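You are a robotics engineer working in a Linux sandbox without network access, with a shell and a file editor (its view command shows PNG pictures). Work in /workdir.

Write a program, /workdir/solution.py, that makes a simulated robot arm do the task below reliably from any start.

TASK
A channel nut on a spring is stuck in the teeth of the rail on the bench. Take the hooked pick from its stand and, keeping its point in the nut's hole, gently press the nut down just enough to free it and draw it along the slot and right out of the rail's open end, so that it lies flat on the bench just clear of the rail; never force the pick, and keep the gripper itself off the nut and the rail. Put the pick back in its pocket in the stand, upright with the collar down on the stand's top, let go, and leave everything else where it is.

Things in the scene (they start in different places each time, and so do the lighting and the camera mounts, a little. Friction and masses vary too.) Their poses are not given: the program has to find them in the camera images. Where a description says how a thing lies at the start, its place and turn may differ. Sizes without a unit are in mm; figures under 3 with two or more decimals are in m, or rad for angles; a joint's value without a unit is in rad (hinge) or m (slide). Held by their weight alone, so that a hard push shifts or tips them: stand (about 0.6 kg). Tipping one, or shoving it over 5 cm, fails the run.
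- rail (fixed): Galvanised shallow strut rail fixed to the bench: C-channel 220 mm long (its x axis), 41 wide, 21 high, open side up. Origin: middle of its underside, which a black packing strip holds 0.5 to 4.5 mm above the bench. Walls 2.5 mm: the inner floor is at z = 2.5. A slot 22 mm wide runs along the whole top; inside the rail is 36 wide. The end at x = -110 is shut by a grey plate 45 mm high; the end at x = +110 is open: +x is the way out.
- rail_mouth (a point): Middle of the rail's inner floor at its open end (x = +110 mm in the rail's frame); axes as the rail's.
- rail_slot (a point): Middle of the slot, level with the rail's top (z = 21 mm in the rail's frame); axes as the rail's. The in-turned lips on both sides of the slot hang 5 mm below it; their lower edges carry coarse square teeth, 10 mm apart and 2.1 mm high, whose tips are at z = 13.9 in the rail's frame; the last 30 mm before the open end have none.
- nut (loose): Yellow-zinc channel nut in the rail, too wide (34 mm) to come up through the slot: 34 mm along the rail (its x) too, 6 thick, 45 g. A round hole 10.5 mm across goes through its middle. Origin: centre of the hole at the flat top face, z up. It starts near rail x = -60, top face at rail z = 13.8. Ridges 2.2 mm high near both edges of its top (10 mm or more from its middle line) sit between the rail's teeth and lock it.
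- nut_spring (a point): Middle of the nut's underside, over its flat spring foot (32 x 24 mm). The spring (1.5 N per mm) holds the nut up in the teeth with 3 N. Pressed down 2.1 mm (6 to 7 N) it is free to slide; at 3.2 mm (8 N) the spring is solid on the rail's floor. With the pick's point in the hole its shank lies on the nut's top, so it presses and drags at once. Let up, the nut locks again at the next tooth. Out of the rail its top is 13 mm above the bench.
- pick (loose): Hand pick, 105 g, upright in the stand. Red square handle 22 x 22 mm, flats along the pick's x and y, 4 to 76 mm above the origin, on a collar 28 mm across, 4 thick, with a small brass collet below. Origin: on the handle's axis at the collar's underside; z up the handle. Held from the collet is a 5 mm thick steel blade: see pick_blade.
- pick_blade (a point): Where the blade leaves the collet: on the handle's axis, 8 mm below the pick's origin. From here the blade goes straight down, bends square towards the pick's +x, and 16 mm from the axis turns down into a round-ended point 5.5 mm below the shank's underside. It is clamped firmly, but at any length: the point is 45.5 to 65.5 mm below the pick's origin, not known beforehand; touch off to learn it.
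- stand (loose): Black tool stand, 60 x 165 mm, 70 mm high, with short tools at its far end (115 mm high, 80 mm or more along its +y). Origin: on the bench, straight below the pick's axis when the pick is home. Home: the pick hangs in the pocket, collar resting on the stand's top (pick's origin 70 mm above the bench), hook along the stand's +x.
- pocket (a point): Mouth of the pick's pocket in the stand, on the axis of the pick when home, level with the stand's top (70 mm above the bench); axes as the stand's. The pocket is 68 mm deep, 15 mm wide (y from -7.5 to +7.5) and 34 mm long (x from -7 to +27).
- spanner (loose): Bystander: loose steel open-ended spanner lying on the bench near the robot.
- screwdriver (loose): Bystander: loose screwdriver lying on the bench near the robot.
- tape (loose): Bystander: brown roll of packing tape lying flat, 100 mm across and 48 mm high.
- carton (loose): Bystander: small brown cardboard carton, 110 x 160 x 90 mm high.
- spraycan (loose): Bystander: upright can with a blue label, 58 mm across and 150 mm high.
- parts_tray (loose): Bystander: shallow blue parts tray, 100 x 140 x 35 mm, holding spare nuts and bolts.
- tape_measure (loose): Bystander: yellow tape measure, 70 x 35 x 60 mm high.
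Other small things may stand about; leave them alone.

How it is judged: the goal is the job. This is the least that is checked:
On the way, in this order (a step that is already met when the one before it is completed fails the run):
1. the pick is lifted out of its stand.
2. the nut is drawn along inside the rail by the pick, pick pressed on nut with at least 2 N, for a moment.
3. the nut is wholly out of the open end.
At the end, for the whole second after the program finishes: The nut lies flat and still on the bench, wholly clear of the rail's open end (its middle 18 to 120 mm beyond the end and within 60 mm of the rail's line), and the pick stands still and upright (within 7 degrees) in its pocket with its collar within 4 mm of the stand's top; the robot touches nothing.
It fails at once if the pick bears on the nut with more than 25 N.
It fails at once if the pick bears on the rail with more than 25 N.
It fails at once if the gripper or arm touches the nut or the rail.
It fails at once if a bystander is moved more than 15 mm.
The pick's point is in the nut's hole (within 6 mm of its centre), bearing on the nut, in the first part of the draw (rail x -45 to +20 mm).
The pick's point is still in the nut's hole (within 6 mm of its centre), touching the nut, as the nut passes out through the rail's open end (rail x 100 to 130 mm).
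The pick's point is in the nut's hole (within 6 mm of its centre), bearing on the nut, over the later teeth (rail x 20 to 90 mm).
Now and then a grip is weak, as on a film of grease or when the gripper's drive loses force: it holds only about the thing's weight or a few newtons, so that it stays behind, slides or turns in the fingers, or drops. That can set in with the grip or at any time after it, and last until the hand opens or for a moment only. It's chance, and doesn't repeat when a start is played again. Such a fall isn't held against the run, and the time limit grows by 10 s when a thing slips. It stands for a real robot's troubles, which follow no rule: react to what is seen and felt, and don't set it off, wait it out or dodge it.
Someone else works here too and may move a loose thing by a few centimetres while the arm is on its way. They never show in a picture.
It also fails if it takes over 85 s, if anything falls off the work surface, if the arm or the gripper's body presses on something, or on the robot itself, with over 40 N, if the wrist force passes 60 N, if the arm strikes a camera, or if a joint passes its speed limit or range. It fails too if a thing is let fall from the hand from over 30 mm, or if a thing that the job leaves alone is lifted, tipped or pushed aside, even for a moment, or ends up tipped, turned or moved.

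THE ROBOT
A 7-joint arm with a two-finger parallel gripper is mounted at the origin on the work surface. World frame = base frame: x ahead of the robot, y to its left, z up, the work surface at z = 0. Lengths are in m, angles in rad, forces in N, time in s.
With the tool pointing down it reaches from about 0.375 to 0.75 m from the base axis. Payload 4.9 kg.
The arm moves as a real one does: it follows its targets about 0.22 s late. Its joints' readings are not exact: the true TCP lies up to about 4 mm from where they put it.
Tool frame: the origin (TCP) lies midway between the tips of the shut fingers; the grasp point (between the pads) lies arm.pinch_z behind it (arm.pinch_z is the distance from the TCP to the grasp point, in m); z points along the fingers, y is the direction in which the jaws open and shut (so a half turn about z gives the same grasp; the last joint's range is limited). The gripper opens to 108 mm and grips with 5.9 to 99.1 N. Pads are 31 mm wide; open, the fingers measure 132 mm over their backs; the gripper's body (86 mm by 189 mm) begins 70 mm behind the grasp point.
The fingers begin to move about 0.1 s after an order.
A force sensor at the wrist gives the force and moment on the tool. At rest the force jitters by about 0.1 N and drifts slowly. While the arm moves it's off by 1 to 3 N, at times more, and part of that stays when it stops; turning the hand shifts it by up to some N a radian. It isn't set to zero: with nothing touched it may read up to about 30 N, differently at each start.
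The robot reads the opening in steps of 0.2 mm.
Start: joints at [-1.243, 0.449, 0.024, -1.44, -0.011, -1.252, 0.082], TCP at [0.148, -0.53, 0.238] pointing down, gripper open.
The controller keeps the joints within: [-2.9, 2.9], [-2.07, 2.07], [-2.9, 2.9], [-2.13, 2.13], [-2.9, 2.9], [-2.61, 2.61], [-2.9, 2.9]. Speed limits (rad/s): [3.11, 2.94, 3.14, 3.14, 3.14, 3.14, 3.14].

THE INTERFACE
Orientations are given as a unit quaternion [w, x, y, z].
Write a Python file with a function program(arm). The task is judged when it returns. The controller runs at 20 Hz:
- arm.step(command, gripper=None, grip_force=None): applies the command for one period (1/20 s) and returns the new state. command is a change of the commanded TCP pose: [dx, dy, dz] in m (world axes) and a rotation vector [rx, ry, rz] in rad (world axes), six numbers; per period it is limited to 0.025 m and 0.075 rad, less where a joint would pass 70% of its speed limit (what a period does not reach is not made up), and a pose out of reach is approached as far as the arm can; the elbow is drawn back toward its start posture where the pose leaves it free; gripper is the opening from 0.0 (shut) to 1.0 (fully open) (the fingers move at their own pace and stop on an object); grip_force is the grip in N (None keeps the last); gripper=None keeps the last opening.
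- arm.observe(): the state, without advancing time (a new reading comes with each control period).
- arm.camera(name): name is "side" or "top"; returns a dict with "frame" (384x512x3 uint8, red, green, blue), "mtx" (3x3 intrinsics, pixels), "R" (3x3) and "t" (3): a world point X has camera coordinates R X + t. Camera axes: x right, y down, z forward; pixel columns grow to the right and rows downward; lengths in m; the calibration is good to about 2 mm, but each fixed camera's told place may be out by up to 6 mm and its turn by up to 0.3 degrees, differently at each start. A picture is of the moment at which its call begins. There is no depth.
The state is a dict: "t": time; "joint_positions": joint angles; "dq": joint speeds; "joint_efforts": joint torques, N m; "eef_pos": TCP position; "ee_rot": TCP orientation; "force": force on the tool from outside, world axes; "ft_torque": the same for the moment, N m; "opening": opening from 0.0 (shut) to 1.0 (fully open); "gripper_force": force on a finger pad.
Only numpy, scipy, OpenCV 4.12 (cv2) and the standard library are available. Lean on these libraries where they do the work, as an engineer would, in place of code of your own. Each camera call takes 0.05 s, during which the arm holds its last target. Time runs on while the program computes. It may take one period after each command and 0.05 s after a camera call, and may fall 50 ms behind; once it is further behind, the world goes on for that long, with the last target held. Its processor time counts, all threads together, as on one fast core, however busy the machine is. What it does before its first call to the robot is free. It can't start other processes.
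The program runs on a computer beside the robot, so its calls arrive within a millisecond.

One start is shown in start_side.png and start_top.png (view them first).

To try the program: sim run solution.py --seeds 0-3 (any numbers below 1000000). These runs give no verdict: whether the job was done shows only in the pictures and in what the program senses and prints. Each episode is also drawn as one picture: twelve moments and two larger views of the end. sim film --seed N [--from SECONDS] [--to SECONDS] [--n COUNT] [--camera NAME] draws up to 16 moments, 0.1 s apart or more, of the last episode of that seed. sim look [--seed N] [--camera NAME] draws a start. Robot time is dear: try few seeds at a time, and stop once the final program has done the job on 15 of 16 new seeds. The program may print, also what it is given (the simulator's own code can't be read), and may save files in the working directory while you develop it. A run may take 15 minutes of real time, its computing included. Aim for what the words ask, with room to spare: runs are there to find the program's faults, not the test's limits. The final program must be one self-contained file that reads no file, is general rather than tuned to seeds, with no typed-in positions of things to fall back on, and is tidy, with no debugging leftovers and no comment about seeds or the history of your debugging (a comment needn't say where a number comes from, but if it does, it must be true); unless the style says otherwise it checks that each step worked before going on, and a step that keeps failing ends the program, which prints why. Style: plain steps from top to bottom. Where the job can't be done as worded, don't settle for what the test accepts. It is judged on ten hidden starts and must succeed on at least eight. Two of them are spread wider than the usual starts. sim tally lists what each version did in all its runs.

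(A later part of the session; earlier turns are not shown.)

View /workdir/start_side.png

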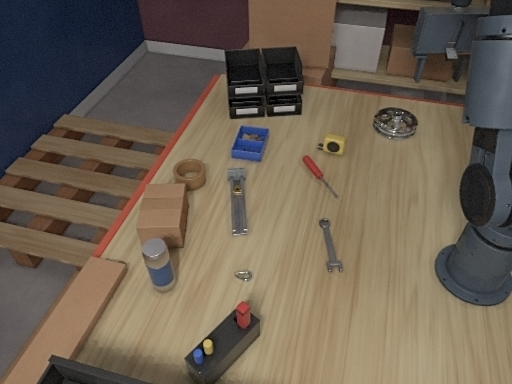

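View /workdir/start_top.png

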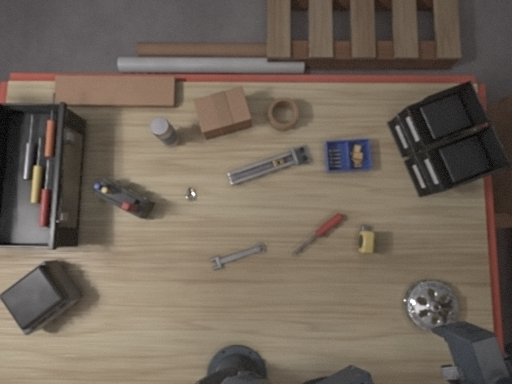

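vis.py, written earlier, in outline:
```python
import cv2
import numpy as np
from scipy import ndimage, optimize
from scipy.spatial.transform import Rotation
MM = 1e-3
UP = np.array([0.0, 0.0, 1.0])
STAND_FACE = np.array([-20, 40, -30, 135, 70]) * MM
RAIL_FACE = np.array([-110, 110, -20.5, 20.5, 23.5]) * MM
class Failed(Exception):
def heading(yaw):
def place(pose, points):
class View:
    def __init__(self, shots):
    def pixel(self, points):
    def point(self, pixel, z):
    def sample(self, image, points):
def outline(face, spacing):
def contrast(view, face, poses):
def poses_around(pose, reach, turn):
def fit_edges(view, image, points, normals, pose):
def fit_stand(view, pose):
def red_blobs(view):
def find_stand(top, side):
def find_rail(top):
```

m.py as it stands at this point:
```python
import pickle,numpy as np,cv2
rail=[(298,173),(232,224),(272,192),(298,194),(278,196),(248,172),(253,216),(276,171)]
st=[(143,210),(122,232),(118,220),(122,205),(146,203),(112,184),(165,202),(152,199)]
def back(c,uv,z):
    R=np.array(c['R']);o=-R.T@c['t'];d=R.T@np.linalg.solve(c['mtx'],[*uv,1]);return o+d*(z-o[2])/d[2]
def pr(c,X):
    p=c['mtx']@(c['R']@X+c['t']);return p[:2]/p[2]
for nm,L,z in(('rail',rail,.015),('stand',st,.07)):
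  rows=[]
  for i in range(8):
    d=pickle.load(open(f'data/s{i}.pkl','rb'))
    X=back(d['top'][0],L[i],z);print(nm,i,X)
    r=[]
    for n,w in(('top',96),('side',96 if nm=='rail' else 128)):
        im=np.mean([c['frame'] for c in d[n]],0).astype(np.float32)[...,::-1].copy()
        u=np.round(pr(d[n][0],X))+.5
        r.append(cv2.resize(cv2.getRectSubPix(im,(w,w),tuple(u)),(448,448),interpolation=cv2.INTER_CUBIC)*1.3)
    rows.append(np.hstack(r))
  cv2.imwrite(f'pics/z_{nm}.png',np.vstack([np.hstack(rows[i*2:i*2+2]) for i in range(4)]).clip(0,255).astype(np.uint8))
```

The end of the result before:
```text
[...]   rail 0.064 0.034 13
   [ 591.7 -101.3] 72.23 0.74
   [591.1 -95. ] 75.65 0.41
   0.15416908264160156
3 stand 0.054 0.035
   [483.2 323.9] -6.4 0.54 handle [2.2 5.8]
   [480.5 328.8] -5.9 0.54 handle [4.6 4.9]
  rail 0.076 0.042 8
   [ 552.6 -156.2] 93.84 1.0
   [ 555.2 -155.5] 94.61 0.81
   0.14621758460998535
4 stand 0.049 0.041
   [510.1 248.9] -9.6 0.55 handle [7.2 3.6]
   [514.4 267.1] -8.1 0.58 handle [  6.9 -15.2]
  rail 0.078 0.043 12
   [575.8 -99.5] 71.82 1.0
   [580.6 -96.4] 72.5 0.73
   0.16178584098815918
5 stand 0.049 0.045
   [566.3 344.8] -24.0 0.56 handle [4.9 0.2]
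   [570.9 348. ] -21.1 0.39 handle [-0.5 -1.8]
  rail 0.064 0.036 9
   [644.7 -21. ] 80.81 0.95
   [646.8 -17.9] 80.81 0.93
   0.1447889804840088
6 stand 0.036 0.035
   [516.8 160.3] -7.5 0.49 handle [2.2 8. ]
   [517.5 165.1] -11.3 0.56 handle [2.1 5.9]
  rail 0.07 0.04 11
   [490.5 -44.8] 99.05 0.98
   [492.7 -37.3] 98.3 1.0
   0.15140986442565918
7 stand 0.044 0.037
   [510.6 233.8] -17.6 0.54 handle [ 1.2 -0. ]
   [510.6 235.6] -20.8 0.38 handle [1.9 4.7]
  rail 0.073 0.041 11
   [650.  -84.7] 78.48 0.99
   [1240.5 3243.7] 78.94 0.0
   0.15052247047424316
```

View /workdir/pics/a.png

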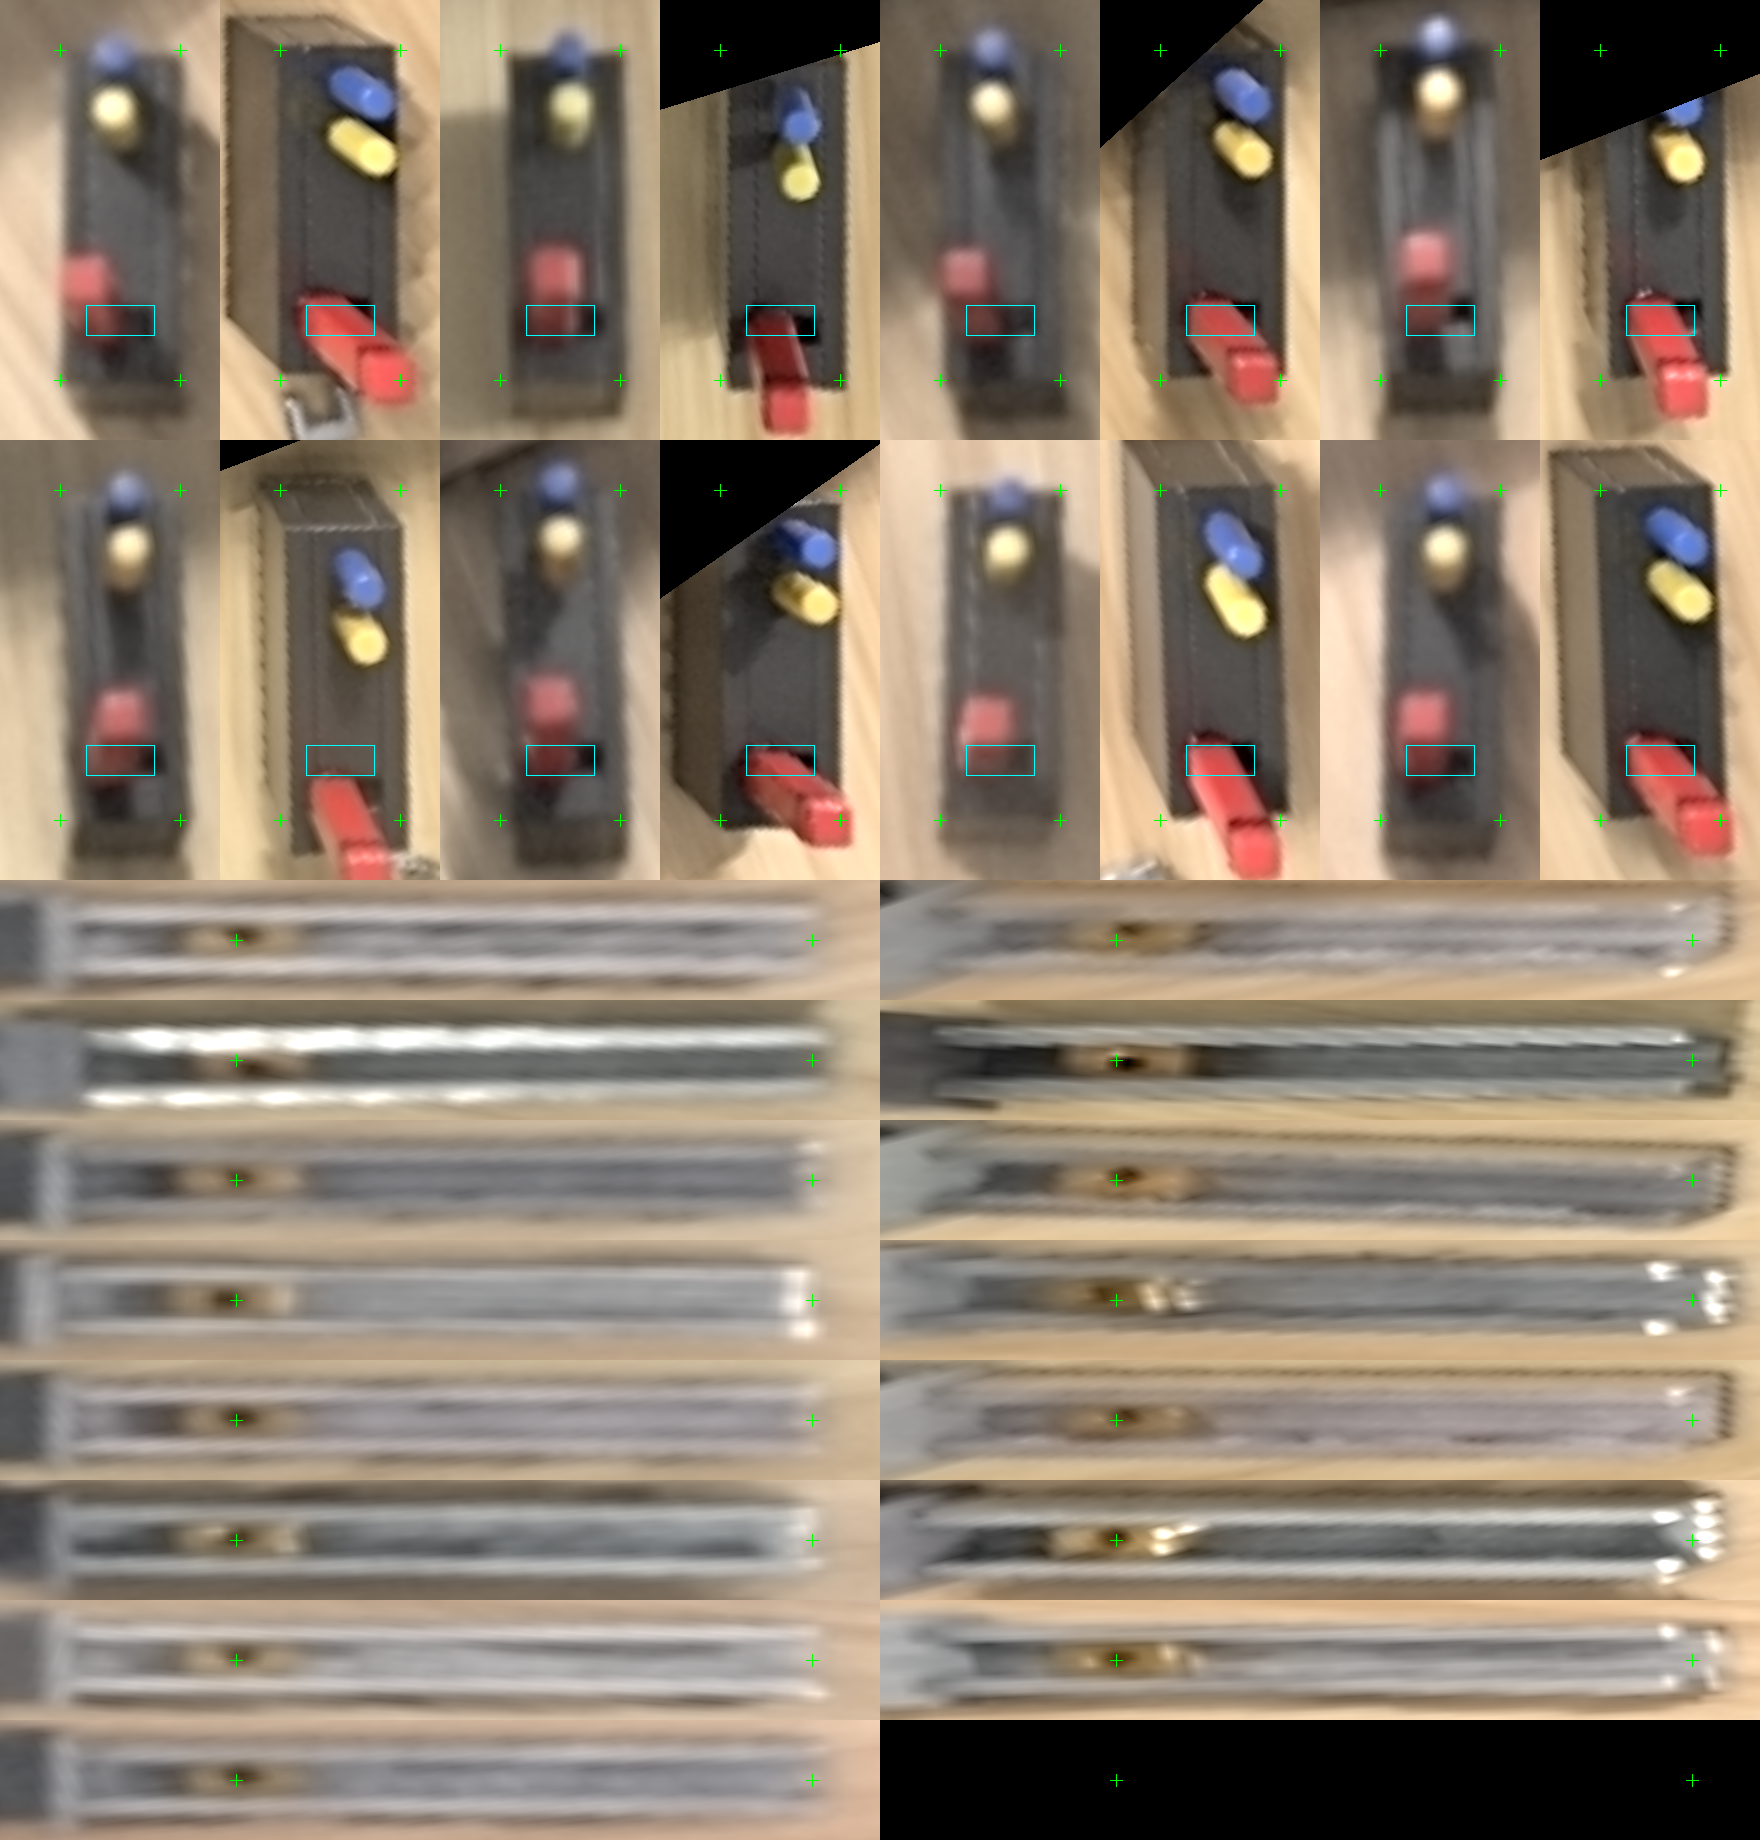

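```bash
cd /workdir; cp vis.py vis0.py; cat vis0.py > e1.py; cat >> e1.py <<'E'
import pickle
def down(yaw):
    y=heading(yaw); return Rotation.from_matrix(np.column_stack([np.cross(y,-UP),y,-UP]))
def program(arm):
    log=[];pics={}
    s=arm.observe()
    rot=lambda s:Rotation.from_quat(np.roll(s['ee_rot'],-1))
    C=dict(p=s['eef_pos'].copy(),r=rot(s),tag='')
    def step(p=None,r=None,**k):
        p=C['p'] if p is None else p; r=C['r'] if r is None else r
        s=arm.step([*(p-C['p']),*(r*C['r'].inv()).as_rotvec()],**k);C['p']=np.array(p);C['r']=r
        log.append((C['tag'],C['p'],s));return s
    def wait(n,**k):
        return np.mean([step(**k)['force'] for _ in range(n)][-4:],0)
    def move(p,r=None,T=1):
        p0,r0=C['p'],C['r'];w=np.zeros(3) if r is None else (r*r0.inv()).as_rotvec()
        for u in np.linspace(0,1,int(T*20)+1)[1:]:
            u=u*u*(3-2*u);step(p0+u*(p-p0),Rotation.from_rotvec(w*u)*r0)
        wait(10);s=arm.observe();print(C['tag'],round(s['t'],2),(s['eef_pos']-p).round(5)*1e3,s['force'].round(2),s['joint_positions'].round(2))
    def look(n):
        d={c:[arm.camera(c) for _ in range(2)] for c in('top','side')};d['s']=arm.observe();pics[n]=d
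        return View(d['top']),View(d['side'])
    top,side=look('0')
    st=fit_stand(top,find_stand(top,side)[0])[0]
    h=np.mean([min([v.point(c,.109) for c in red_blobs(v)],key=lambda p:np.linalg.norm(p[:2]-st[:2])) for v in(top,side)],0);h[2]=0
    rail=fit_rail(top,find_rail(top)[0])[0]
    C['tag']='go'
    move(np.array([.5,-.15,.25]),down(-np.pi/2),1.5)
    move(h+.22*UP,down(st[2]),2)
    move(h+.165*UP);look('open');C['tag']='half';wait(20,gripper=.45);look('half');wait(20,gripper=0.);look('shut');wait(20,gripper=.5)
    C['tag']='desc';move(h+.085*UP);look('around')
    C['tag']='grip';wait(25,gripper=0.,grip_force=60);look('grip')
    C['tag']='lift';move(h+.18*UP,T=1.5);look('lift')
    C['tag']='go2';b=place(rail,[.17,0,0]);move(b+.18*UP,down(rail[2]-np.pi),2);move(b+.095*UP);look('bench')
    for v in(.008,.004,.012):
        f0=wait(5);C['tag']='touch%g'%v
        while (step(C['p']-UP*v/20)['force']-f0)[2]<3: pass
        if v<.005: wait(15)
        else:
            step(arm.observe()['eef_pos']+.0005*UP);wait(10)
        C['tag']='up';move(C['p']+.006*UP,T=.3)
    C['tag']='free';move(C['p']+.035*UP);p=C['p']
    for k in range(160): step(C['p']-heading(rail[2])*.00125)
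    wait(20);look('rail')
    pickle.dump((log,pics,st,rail,h),open('/workdir/data/e1.pkl','wb'))
E
sim run e1.py --seeds 0
cat > m.py <<'E'
import pickle,numpy as np,cv2
from vis import *
np.set_printoptions(suppress=True,precision=2,linewidth=200)
log,pics,st,rail,h=pickle.load(open('data/e1.pkl','rb'))
def show(tag,sl):
    print(tag)
    for t,c,s in [l for l in log if l[0]==tag][sl]: print('%.2f'%s['t'],c*1e3,(s['eef_pos']-c)*1e3,s['force'],s['ft_torque']*10,'%.1f %.1f'%(s['opening']*108,s['gripper_force']))
show('grip',slice(0,25,2));show('lift',slice(0,None,3))
for v in(.008,.004,.012):show('touch%g'%v,slice(-21,-2))
show('free',slice(20,None,5))
ims=[]
for n in list(pics)[1:]:
    d=pics[n]
    for c in('side','top'):
        v=View(d[c]);u=np.round(v.pixel(d['s']['eef_pos']-[0,0,.02]))+.5
        ims.append(cv2.resize(cv2.getRectSubPix(v.rgb[...,::-1].copy(),(140,140),tuple(u)),(448,448),interpolation=cv2.INTER_CUBIC)*1.4)
cv2.imwrite('pics/a.png',np.vstack([np.hstack(ims[i*4:i*4+4]) for i in range(4)]).clip(0,255).astype(np.uint8))
E
python3 m.py
```

View /workdir/pics/a.png

```text
seed 0: ran (42.24 s, 0.14 s of it while the program computed)
  peaks (forces smoothed over 0.04 s; joint_speed as a share of its limit): {'wrist_N': 10.57, 'joint_speed': 0.23}
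  printed:
    go 2.28 [-3.04 -3.94  0.66] [ 1.96  5.48 -9.28] [-0.46  0.33  0.32 -1.58 -0.11 -1.24 -0.12]
    go 4.78 [-2.03 -3.43  0.58] [ 1.89  4.23 -9.41] [ 0.29  0.38  0.35 -1.61 -0.14 -1.18 -0.31]
    go 6.28 [-2.45 -2.8   0.5 ] [ 1.86  4.54 -9.35] [ 0.41  0.45  0.19 -1.65 -0.09 -1.05 -0.35]
    desc 11.38 [-2.16 -2.61  0.86] [ 1.75  4.27 -9.34] [ 0.53  0.58  0.02 -1.7  -0.01 -0.86 -0.42]
    lift 15.03 [-2.34 -2.56  0.08] [  2.1    4.41 -10.38] [ 0.54  0.47  0.   -1.58 -0.   -1.09 -0.44]
    go2 17.73 [-2.13 -2.05  0.31] [  1.86   5.62 -10.44] [ 0.02  0.87 -0.04 -0.86  0.03 -1.41  0.35]
    go2 19.23 [-2.4  -2.68 -0.1 ] [  2.09   5.64 -10.12] [-0.01  0.91  0.03 -1.01 -0.03 -1.22  0.38]
    up 24.13 [-2.33 -2.66  0.2 ] [  2.28   5.51 -10.48] [-0.05  0.9   0.12 -1.06 -0.1  -1.18  0.42]
    up 27.93 [-2.35 -2.65  0.07] [  1.88   5.27 -10.29] [-0.06  0.9   0.13 -1.07 -0.11 -1.18  0.43]
    up 30.18 [-2.36 -2.73  0.19] [  2.25   5.46 -10.04] [-0.06  0.9   0.13 -1.07 -0.11 -1.18  0.42]
    free 31.68 [-2.31 -2.63  0.17] [  2.27   5.57 -10.23] [-0.07  0.86  0.14 -1.04 -0.11 -1.25  0.42]
seed 0 drawn, picture: /workdir/pics/film_9_0.png
1 run
grip
11.63 [478.   243.59  85.  ] [-2.5  -2.82  0.34] [ 1.86  4.38 -9.02] [ 1.22 -1.33 -0.42] 53.9 0.0
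11.73 [478.   243.59  85.  ] [-2.58 -2.84  0.27] [ 2.19  4.4  -9.21] [ 1.28 -1.35 -0.39] 51.2 0.0
11.83 [478.   243.59  85.  ] [-2.54 -2.85  0.26] [ 1.87  4.39 -9.32] [ 1.28 -1.31 -0.4 ] 39.7 0.0
11.93 [478.   243.59  85.  ] [-2.38 -2.77  0.32] [ 2.32  4.35 -9.21] [ 1.17 -1.36 -0.41] 26.5 0.0
12.03 [478.   243.59  85.  ] [-2.31 -2.74  0.34] [ 1.82  4.16 -9.22] [ 0.93 -0.67 -0.42] 21.8 60.0
12.13 [478.   243.59  85.  ] [-2.27 -2.7   0.34] [ 1.95  4.3  -9.7 ] [ 0.81 -0.95 -0.43] 21.8 60.0
12.23 [478.   243.59  85.  ] [-2.23 -2.65  0.34] [ 2.02  4.46 -9.79] [ 1.02 -1.14 -0.5 ] 21.8 60.0
12.33 [478.   243.59  85.  ] [-2.2  -2.62  0.34] [ 2.1   4.56 -9.92] [ 1.12 -1.25 -0.52] 21.8 60.0
12.43 [478.   243.59  85.  ] [-2.17 -2.59  0.35] [  1.95   4.59 -10.19] [ 1.21 -1.37 -0.47] 21.8 60.0
12.53 [478.   243.59  85.  ] [-2.14 -2.58  0.35] [  2.08   4.7  -10.21] [ 1.32 -1.34 -0.52] 21.8 60.0
12.63 [478.   243.59  85.  ] [-2.15 -2.59  0.37] [  1.99   4.64 -10.06] [ 1.25 -1.4  -0.38] 21.8 60.0
12.73 [478.   243.59  85.  ] [-2.18 -2.62  0.38] [  2.     4.52 -10.31] [ 1.38 -1.26 -0.5 ] 21.8 60.0
12.83 [478.   243.59  85.  ] [-2.21 -2.64  0.39] [  2.08   4.57 -10.19] [ 1.27 -1.49 -0.43] 21.8 60.0
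lift
13.08 [478.   243.59  85.31] [-2.23 -2.66  0.08] [  2.2    4.55 -10.18] [ 1.2  -1.35 -0.53] 21.8 60.0
13.23 [478.   243.59  89.62] [-2.38 -2.73 -4.06] [  2.19   4.58 -10.43] [ 1.31 -1.4  -0.46] 21.8 60.0
13.38 [478.   243.59  98.1 ] [ -2.69  -2.93 -10.17] [  2.16   4.44 -10.92] [ 1.27 -1.34 -0.34] 21.8 60.0
13.53 [478.   243.59 109.63] [ -2.4   -2.77 -14.28] [  1.65   5.76 -11.21] [ 1.27 -1.34 -0.47] 21.8 60.0
13.68 [478.   243.59 123.06] [ -2.2   -2.64 -17.18] [  2.75   4.58 -10.39] [ 1.25 -1.24 -0.42] 21.8 60.0
13.83 [478.   243.59 137.24] [ -2.11  -2.59 -18.85] [  1.08   3.6  -10.38] [ 1.29 -1.34 -0.44] 21.8 60.0
13.98 [478.   243.59 151.05] [ -2.07  -2.57 -19.02] [ 1.12  4.39 -8.52] [ 1.31 -1.33 -0.42] 21.8 60.0
14.13 [478.   243.59 163.34] [ -2.07  -2.57 -17.61] [  1.74   4.76 -10.32] [ 1.22 -1.28 -0.42] 21.8 60.0
14.28 [478.   243.59 172.96] [ -2.12  -2.6  -14.59] [  2.39   4.4  -10.18] [ 1.22 -1.37 -0.37] 21.8 60.0
14.43 [478.   243.59 178.79] [-2.26 -2.37 -9.99] [  1.87   4.85 -10.98] [ 1.23 -1.37 -0.45] 21.8 60.0
14.58 [478.   243.59 180.  ] [-2.31 -2.31 -4.1 ] [  2.35   4.51 -10.62] [ 1.2  -1.47 -0.4 ] 21.8 60.0
14.73 [478.   243.59 180.  ] [-2.31 -2.52 -1.01] [  1.96   4.36 -10.2 ] [ 1.26 -1.32 -0.54] 21.8 60.0
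14.88 [478.   243.59 180.  ] [-2.39 -2.58 -0.22] [  1.97   4.27 -10.59] [ 1.26 -1.37 -0.48] 21.8 60.0
15.03 [478.   243.59 180.  ] [-2.34 -2.56  0.08] [  2.1    4.41 -10.38] [ 1.23 -1.4  -0.47] 21.8 60.0
touch0.008
22.33 [711.64 -33.66  73.8 ] [-2.25 -2.67  2.1 ] [  2.56   5.82 -10.  ] [ 1.38 -0.37  0.11] 21.8 60.0
22.38 [711.64 -33.66  73.4 ] [-2.25 -2.67  2.1 ] [  2.21   5.84 -10.14] [ 1.42 -0.39  0.13] 21.8 60.0
22.43 [711.64 -33.66  73.  ] [-2.24 -2.67  2.1 ] [ 2.28  5.91 -9.99] [ 1.45 -0.36  0.11] 21.8 60.0
22.48 [711.64 -33.66  72.6 ] [-2.24 -2.67  2.1 ] [ 2.    5.44 -9.91] [ 1.38 -0.41  0.15] 21.8 60.0
22.53 [711.64 -33.66  72.2 ] [-2.24 -2.67  2.1 ] [  2.3    5.68 -10.08] [ 1.35 -0.45  0.19] 21.8 60.0
22.58 [711.64 -33.66  71.8 ] [-2.25 -2.67  2.1 ] [  2.08   5.55 -10.02] [ 1.28 -0.35  0.08] 21.8 60.0
22.63 [711.64 -33.66  71.4 ] [-2.25 -2.67  2.1 ] [  1.88   5.21 -10.06] [ 1.36 -0.34  0.18] 21.8 60.0
22.68 [711.64 -33.66  71.  ] [-2.25 -2.67  2.1 ] [ 2.11  5.25 -9.98] [ 1.33 -0.34  0.13] 21.8 60.0
22.73 [711.64 -33.66  70.6 ] [-2.23 -2.67  2.12] [ 2.    5.67 -8.45] [ 1.68 -0.28 -0.02] 21.8 60.0
22.78 [711.64 -33.66  70.2 ] [-2.15 -2.67  2.29] [ 1.91  5.88 -6.44] [2.15 0.87 0.04] 21.8 60.0
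22.83 [709.49 -36.32  72.99] [ 0.08  0.01 -0.63] [ 1.87  6.47 -4.33] [ 2.68  1.97 -0.04] 21.8 60.0
22.88 [709.49 -36.32  72.99] [ 0.08 -0.01 -0.8 ] [2.11 7.58 0.29] [ 4.94  1.38 -0.01] 21.8 60.0
22.93 [709.49 -36.32  72.99] [-0.05 -0.19 -0.86] [2.29 8.8  0.39] [ 7.81 -0.46 -0.05] 21.8 60.0
22.98 [709.49 -36.32  72.99] [-0.31 -0.5  -0.72] [ 2.74  7.73 -3.66] [ 6.86 -3.21  0.12] 21.8 60.0
23.03 [709.49 -36.32  72.99] [-0.68 -0.94 -0.58] [ 3.13  7.   -5.13] [ 4.85 -3.65  0.22] 21.8 60.0
23.08 [709.49 -36.32  72.99] [-1.18 -1.5  -0.51] [ 2.54  6.46 -5.83] [ 3.95 -2.47  0.15] 21.8 60.0
23.13 [709.49 -36.32  72.99] [-1.59 -1.99 -0.48] [ 2.93  6.37 -6.4 ] [ 3.36 -2.12  0.15] 21.8 60.0
23.18 [709.49 -36.32  72.99] [-1.88 -2.32 -0.45] [ 2.33  6.22 -7.55] [ 3.   -1.63  0.12] 21.8 60.0
23.23 [709.49 -36.32  72.99] [-2.05 -2.52 -0.4 ] [ 2.43  6.14 -7.75] [ 2.62 -1.26  0.16] 21.8 60.0
touch0.004
26.13 [709.49 -36.32  71.99] [-2.25 -2.67  1.25] [  2.34   5.34 -10.03] [ 1.5  -0.41  0.11] 21.8 60.0
26.18 [709.49 -36.32  71.79] [-2.25 -2.67  1.25] [  2.14   5.34 -10.02] [ 1.35 -0.38  0.11] 21.8 60.0
26.23 [709.49 -36.32  71.59] [-2.24 -2.67  1.26] [ 2.14  5.3  -9.69] [ 1.35 -0.31  0.05] 21.8 60.0
26.28 [709.49 -36.32  71.39] [-2.22 -2.67  1.3 ] [ 1.99  5.67 -8.69] [1.54 0.04 0.06] 21.8 60.0
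26.33 [709.49 -36.32  71.19] [-2.18 -2.67  1.4 ] [ 2.06  5.51 -7.77] [1.7  0.46 0.03] 21.8 60.0
26.38 [709.49 -36.32  70.99] [-2.14 -2.67  1.52] [ 1.71  5.42 -6.94] [1.97 0.97 0.03] 21.8 60.0
26.43 [709.49 -36.32  70.99] [-2.11 -2.67  1.44] [ 1.64  5.66 -5.73] [2.24 1.5  0.01] 21.8 60.0
26.48 [709.49 -36.32  70.99] [-2.07 -2.66  1.36] [ 1.5   5.99 -4.35] [2.46 2.1  0.04] 21.8 60.0
26.53 [709.49 -36.32  70.99] [-2.04 -2.65  1.29] [ 1.37  6.16 -3.51] [ 2.56  2.45 -0.02] 21.8 60.0
26.58 [709.49 -36.32  70.99] [-2.02 -2.64  1.25] [ 1.11  6.16 -2.76] [2.73 2.81 0.01] 21.8 60.0
26.63 [709.49 -36.32  70.99] [-2.01 -2.64  1.22] [ 1.09  6.3  -2.62] [ 2.76  3.08 -0.06] 21.8 60.0
26.68 [709.49 -36.32  70.99] [-2.   -2.64  1.21] [ 0.99  6.31 -2.31] [ 2.79  3.23 -0.03] 21.8 60.0
26.73 [709.49 -36.32  70.99] [-1.99 -2.64  1.2 ] [ 1.01  6.22 -2.06] [ 2.92  3.27 -0.05] 21.8 60.0
26.78 [709.49 -36.32  70.99] [-1.98 -2.64  1.19] [ 1.05  6.14 -1.87] [ 3.    3.3  -0.13] 21.8 60.0
26.83 [709.49 -36.32  70.99] [-1.98 -2.64  1.18] [ 0.92  6.3  -1.67] [ 2.98  3.46 -0.08] 21.8 60.0
26.88 [709.49 -36.32  70.99] [-1.98 -2.63  1.17] [ 0.9  6.3 -1.6] [ 2.99  3.52 -0.17] 21.8 60.0
26.93 [709.49 -36.32  70.99] [-1.97 -2.63  1.16] [ 1.05  6.37 -1.49] [ 2.98  3.49 -0.15] 21.8 60.0
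26.98 [709.49 -36.32  70.99] [-1.97 -2.63  1.15] [ 0.88  6.22 -1.36] [ 3.02  3.64 -0.12] 21.8 60.0
27.03 [709.49 -36.32  70.99] [-1.97 -2.63  1.15] [ 0.95  6.24 -1.05] [ 3.04  3.65 -0.13] 21.8 60.0
touch0.012
28.38 [709.49 -36.32  74.59] [-2.25 -2.69  2.74] [  2.02   5.45 -10.25] [ 1.35 -0.26  0.14] 21.8 60.0
28.43 [709.49 -36.32  73.99] [-2.06 -2.71  3.35] [  1.53   5.28 -10.16] [ 1.34 -0.22  0.17] 21.8 60.0
28.48 [709.49 -36.32  73.39] [-1.71 -2.71  3.91] [  1.9    5.35 -10.22] [ 1.41 -0.41  0.14] 21.8 60.0
28.53 [709.49 -36.32  72.79] [-1.57 -2.69  4.2 ] [  2.03   5.21 -10.01] [ 1.33 -0.45  0.17] 21.8 60.0
28.58 [709.49 -36.32  72.19] [-1.65 -2.66  4.17] [  2.61   5.22 -10.54] [ 1.38 -0.31  0.16] 21.8 60.0
28.63 [709.49 -36.32  71.59] [-1.8  -2.61  3.95] [  2.24   5.53 -10.33] [ 1.32 -0.48  0.09] 21.8 60.0
28.68 [709.49 -36.32  70.99] [-1.94 -2.57  3.67] [  2.58   5.62 -10.05] [ 1.41 -0.37  0.12] 21.8 60.0
28.73 [709.49 -36.32  70.39] [-2.03 -2.54  3.43] [  2.06   5.76 -10.26] [ 1.36 -0.39  0.1 ] 21.8 60.0
28.78 [709.49 -36.32  69.79] [-2.1  -2.51  3.25] [ 1.84  5.35 -9.86] [ 1.43 -0.37  0.16] 21.8 60.0
28.83 [709.49 -36.32  69.19] [-2.05 -2.48  3.25] [ 1.95  5.88 -5.12] [2.62 0.31 0.13] 21.8 60.0
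28.88 [707.44 -38.8   72.93] [ 0.18 -0.01 -0.73] [ 0.95  6.49 -1.53] [ 3.32  2.82 -0.11] 21.8 60.0
28.93 [707.44 -38.8   72.93] [ 0.19 -0.   -0.86] [1.65 7.56 1.86] [4.74 2.37 0.02] 21.8 60.0
28.98 [707.44 -38.8   72.93] [ 0.05 -0.18 -0.88] [2.47 8.48 0.97] [ 7.92  0.41 -0.02] 21.8 60.0
29.03 [707.44 -38.8   72.93] [-0.2  -0.5  -0.71] [ 3.02  8.12 -3.08] [ 7.22 -2.69  0.16] 21.8 60.0
29.08 [707.44 -38.8   72.93] [-0.53 -0.91 -0.56] [ 3.43  6.97 -5.24] [ 4.58 -3.62  0.25] 21.8 60.0
29.13 [707.44 -38.8   72.93] [-0.98 -1.39 -0.48] [ 3.44  6.5  -6.2 ] [ 3.98 -2.34  0.26] 21.8 60.0
29.18 [707.44 -38.8   72.93] [-1.37 -1.87 -0.45] [ 2.8   5.93 -6.93] [ 3.48 -1.91  0.19] 21.8 60.0
29.23 [707.44 -38.8   72.93] [-1.66 -2.22 -0.41] [ 2.65  5.6  -7.73] [ 2.94 -1.63  0.2 ] 21.8 60.0
29.28 [707.44 -38.8   72.93] [-1.86 -2.47 -0.36] [ 2.25  5.73 -8.14] [ 2.54 -1.39  0.21] 21.8 60.0
free
31.23 [707.44 -38.8  113.93] [-2.13 -2.49 -2.84] [  2.76   6.   -10.34] [ 1.35 -0.38  0.17] 21.8 60.0
31.48 [707.44 -38.8  113.93] [-2.29 -2.58 -0.15] [  2.11   5.47 -10.06] [ 1.3  -0.42  0.15] 21.8 60.0
31.73 [707.   -39.97 113.93] [-1.86 -1.47  0.22] [  2.34   5.65 -10.07] [ 1.4  -0.34  0.11] 21.8 60.0
31.98 [704.78 -45.81 113.93] [-0.32  2.05  0.68] [  2.24   5.74 -10.24] [ 1.49 -0.42  0.11] 21.8 60.0
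32.23 [702.56 -51.66 113.93] [-0.3   2.14  0.53] [  2.13   5.55 -10.41] [ 1.38 -0.41  0.14] 21.8 60.0
32.48 [700.34 -57.5  113.93] [-0.33  2.25  0.44] [ 2.42  6.18 -9.39] [ 1.38 -0.39  0.12] 21.8 60.0
32.73 [698.11 -63.34 113.93] [-0.34  2.29  0.41] [ 2.53  5.72 -9.96] [ 1.46 -0.44  0.21] 21.8 60.0
32.98 [695.89 -69.18 113.93] [-0.34  2.3   0.4 ] [  2.2    5.59 -10.09] [ 1.46 -0.42  0.1 ] 21.8 60.0
33.23 [693.67 -75.02 113.93] [-0.34  2.31  0.41] [  2.9    5.69 -10.11] [ 1.32 -0.41  0.13] 21.8 60.0
33.48 [691.45 -80.87 113.93] [-0.34  2.31  0.4 ] [  2.5    6.35 -10.05] [ 1.47 -0.28  0.11] 21.8 60.0
33.73 [689.23 -86.71 113.93] [-0.34  2.31  0.4 ] [  2.21   5.69 -10.36] [ 1.42 -0.33  0.24] 21.8 60.0
33.98 [687.01 -92.55 113.93] [-0.34  2.31  0.4 ] [ 2.24  5.29 -9.68] [ 1.4  -0.4   0.07] 21.8 60.0
34.23 [684.79 -98.39 113.93] [-0.35  2.31  0.4 ] [  2.25   5.12 -10.31] [ 1.36 -0.35  0.12] 21.8 60.0
34.48 [ 682.57 -104.23  113.93] [-0.35  2.31  0.4 ] [  2.43   5.51 -10.22] [ 1.42 -0.36  0.03] 21.8 60.0
34.73 [ 680.34 -110.08  113.93] [-0.34  2.31  0.4 ] [ 2.56  5.54 -9.69] [ 1.47 -0.38  0.07] 21.8 60.0
34.98 [ 678.12 -115.92  113.93] [-0.35  2.31  0.4 ] [  2.09   5.07 -10.83] [ 1.37 -0.44  0.1 ] 21.8 60.0
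35.23 [ 675.9  -121.76  113.93] [-0.35  2.31  0.4 ] [ 2.44  5.37 -9.98] [ 1.36 -0.47  0.12] 21.8 60.0
35.48 [ 673.68 -127.6   113.93] [-0.34  2.31  0.4 ] [ 1.8   4.92 -9.8 ] [ 1.35 -0.35  0.12] 21.8 60.0
35.73 [ 671.46 -133.44  113.93] [-0.35  2.31  0.4 ] [  2.02   5.86 -10.15] [ 1.38 -0.26  0.16] 21.8 60.0
35.98 [ 669.24 -139.29  113.93] [-0.35  2.31  0.4 ] [ 2.48  5.41 -9.74] [ 1.37 -0.43  0.08] 21.8 60.0
36.23 [ 667.02 -145.13  113.93] [-0.35  2.31  0.4 ] [  1.9    5.37 -10.78] [ 1.44 -0.5   0.08] 21.8 60.0
36.48 [ 664.8  -150.97  113.93] [-0.35  2.31  0.4 ] [  2.7    5.57 -10.25] [ 1.49 -0.38  0.08] 21.8 60.0
36.73 [ 662.57 -156.81  113.93] [-0.35  2.31  0.4 ] [  2.01   5.76 -10.3 ] [ 1.31 -0.31  0.16] 21.8 60.0
36.98 [ 660.35 -162.65  113.93] [-0.35  2.31  0.4 ] [ 2.84  5.73 -9.88] [ 1.43 -0.47  0.09] 21.8 60.0
37.23 [ 658.13 -168.5   113.93] [-0.35  2.31  0.4 ] [ 2.32  5.25 -9.94] [ 1.21 -0.38  0.13] 21.8 60.0
37.48 [ 655.91 -174.34  113.93] [-0.35  2.31  0.4 ] [  2.03   5.05 -10.6 ] [ 1.35 -0.33  0.15] 21.8 60.0
37.73 [ 653.69 -180.18  113.93] [-0.35  2.31  0.4 ] [ 2.55  5.39 -9.81] [ 1.29 -0.4   0.15] 21.8 60.0
37.98 [ 651.47 -186.02  113.93] [-0.35  2.3   0.4 ] [  2.68   5.57 -10.23] [ 1.34 -0.43  0.13] 21.8 60.0
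38.23 [ 649.25 -191.86  113.93] [-0.35  2.31  0.4 ] [ 2.32  4.97 -9.68] [ 1.28 -0.47  0.1 ] 21.8 60.0
38.48 [ 647.03 -197.71  113.93] [-0.35  2.31  0.4 ] [ 2.29  5.86 -9.89] [ 1.41 -0.34  0.1 ] 21.8 60.0
38.73 [ 644.81 -203.55  113.93] [-0.35  2.31  0.4 ] [  2.45   6.18 -10.24] [ 1.38 -0.46  0.06] 21.8 60.0
38.98 [ 642.58 -209.39  113.93] [-0.34  2.31  0.4 ] [  2.72   6.39 -10.22] [ 1.5  -0.37  0.11] 21.8 60.0
39.23 [ 640.36 -215.23  113.93] [-0.34  2.31  0.4 ] [  1.67   6.3  -10.52] [ 1.39 -0.42  0.1 ] 21.8 60.0
39.48 [ 638.14 -221.07  113.93] [-0.35  2.31  0.4 ] [ 1.56  5.57 -9.98] [ 1.32 -0.4   0.09] 21.8 60.0
39.73 [ 636.36 -225.75  113.93] [-0.79  1.14  0.4 ] [ 2.39  5.23 -9.74] [ 1.42 -0.46  0.14] 21.8 60.0
39.98 [ 636.36 -225.75  113.93] [-2.1 -2.3  0.4] [  2.19   5.77 -10.31] [ 1.36 -0.37  0.08] 21.8 60.0
40.23 [ 636.36 -225.75  113.93] [-2.21 -2.53  0.4 ] [  2.31   5.72 -10.23] [ 1.35 -0.36  0.09] 21.8 60.0
40.48 [ 636.36 -225.75  113.93] [-2.26 -2.66  0.4 ] [  2.33   5.6  -10.15] [ 1.4  -0.32  0.08] 21.8 60.0
```

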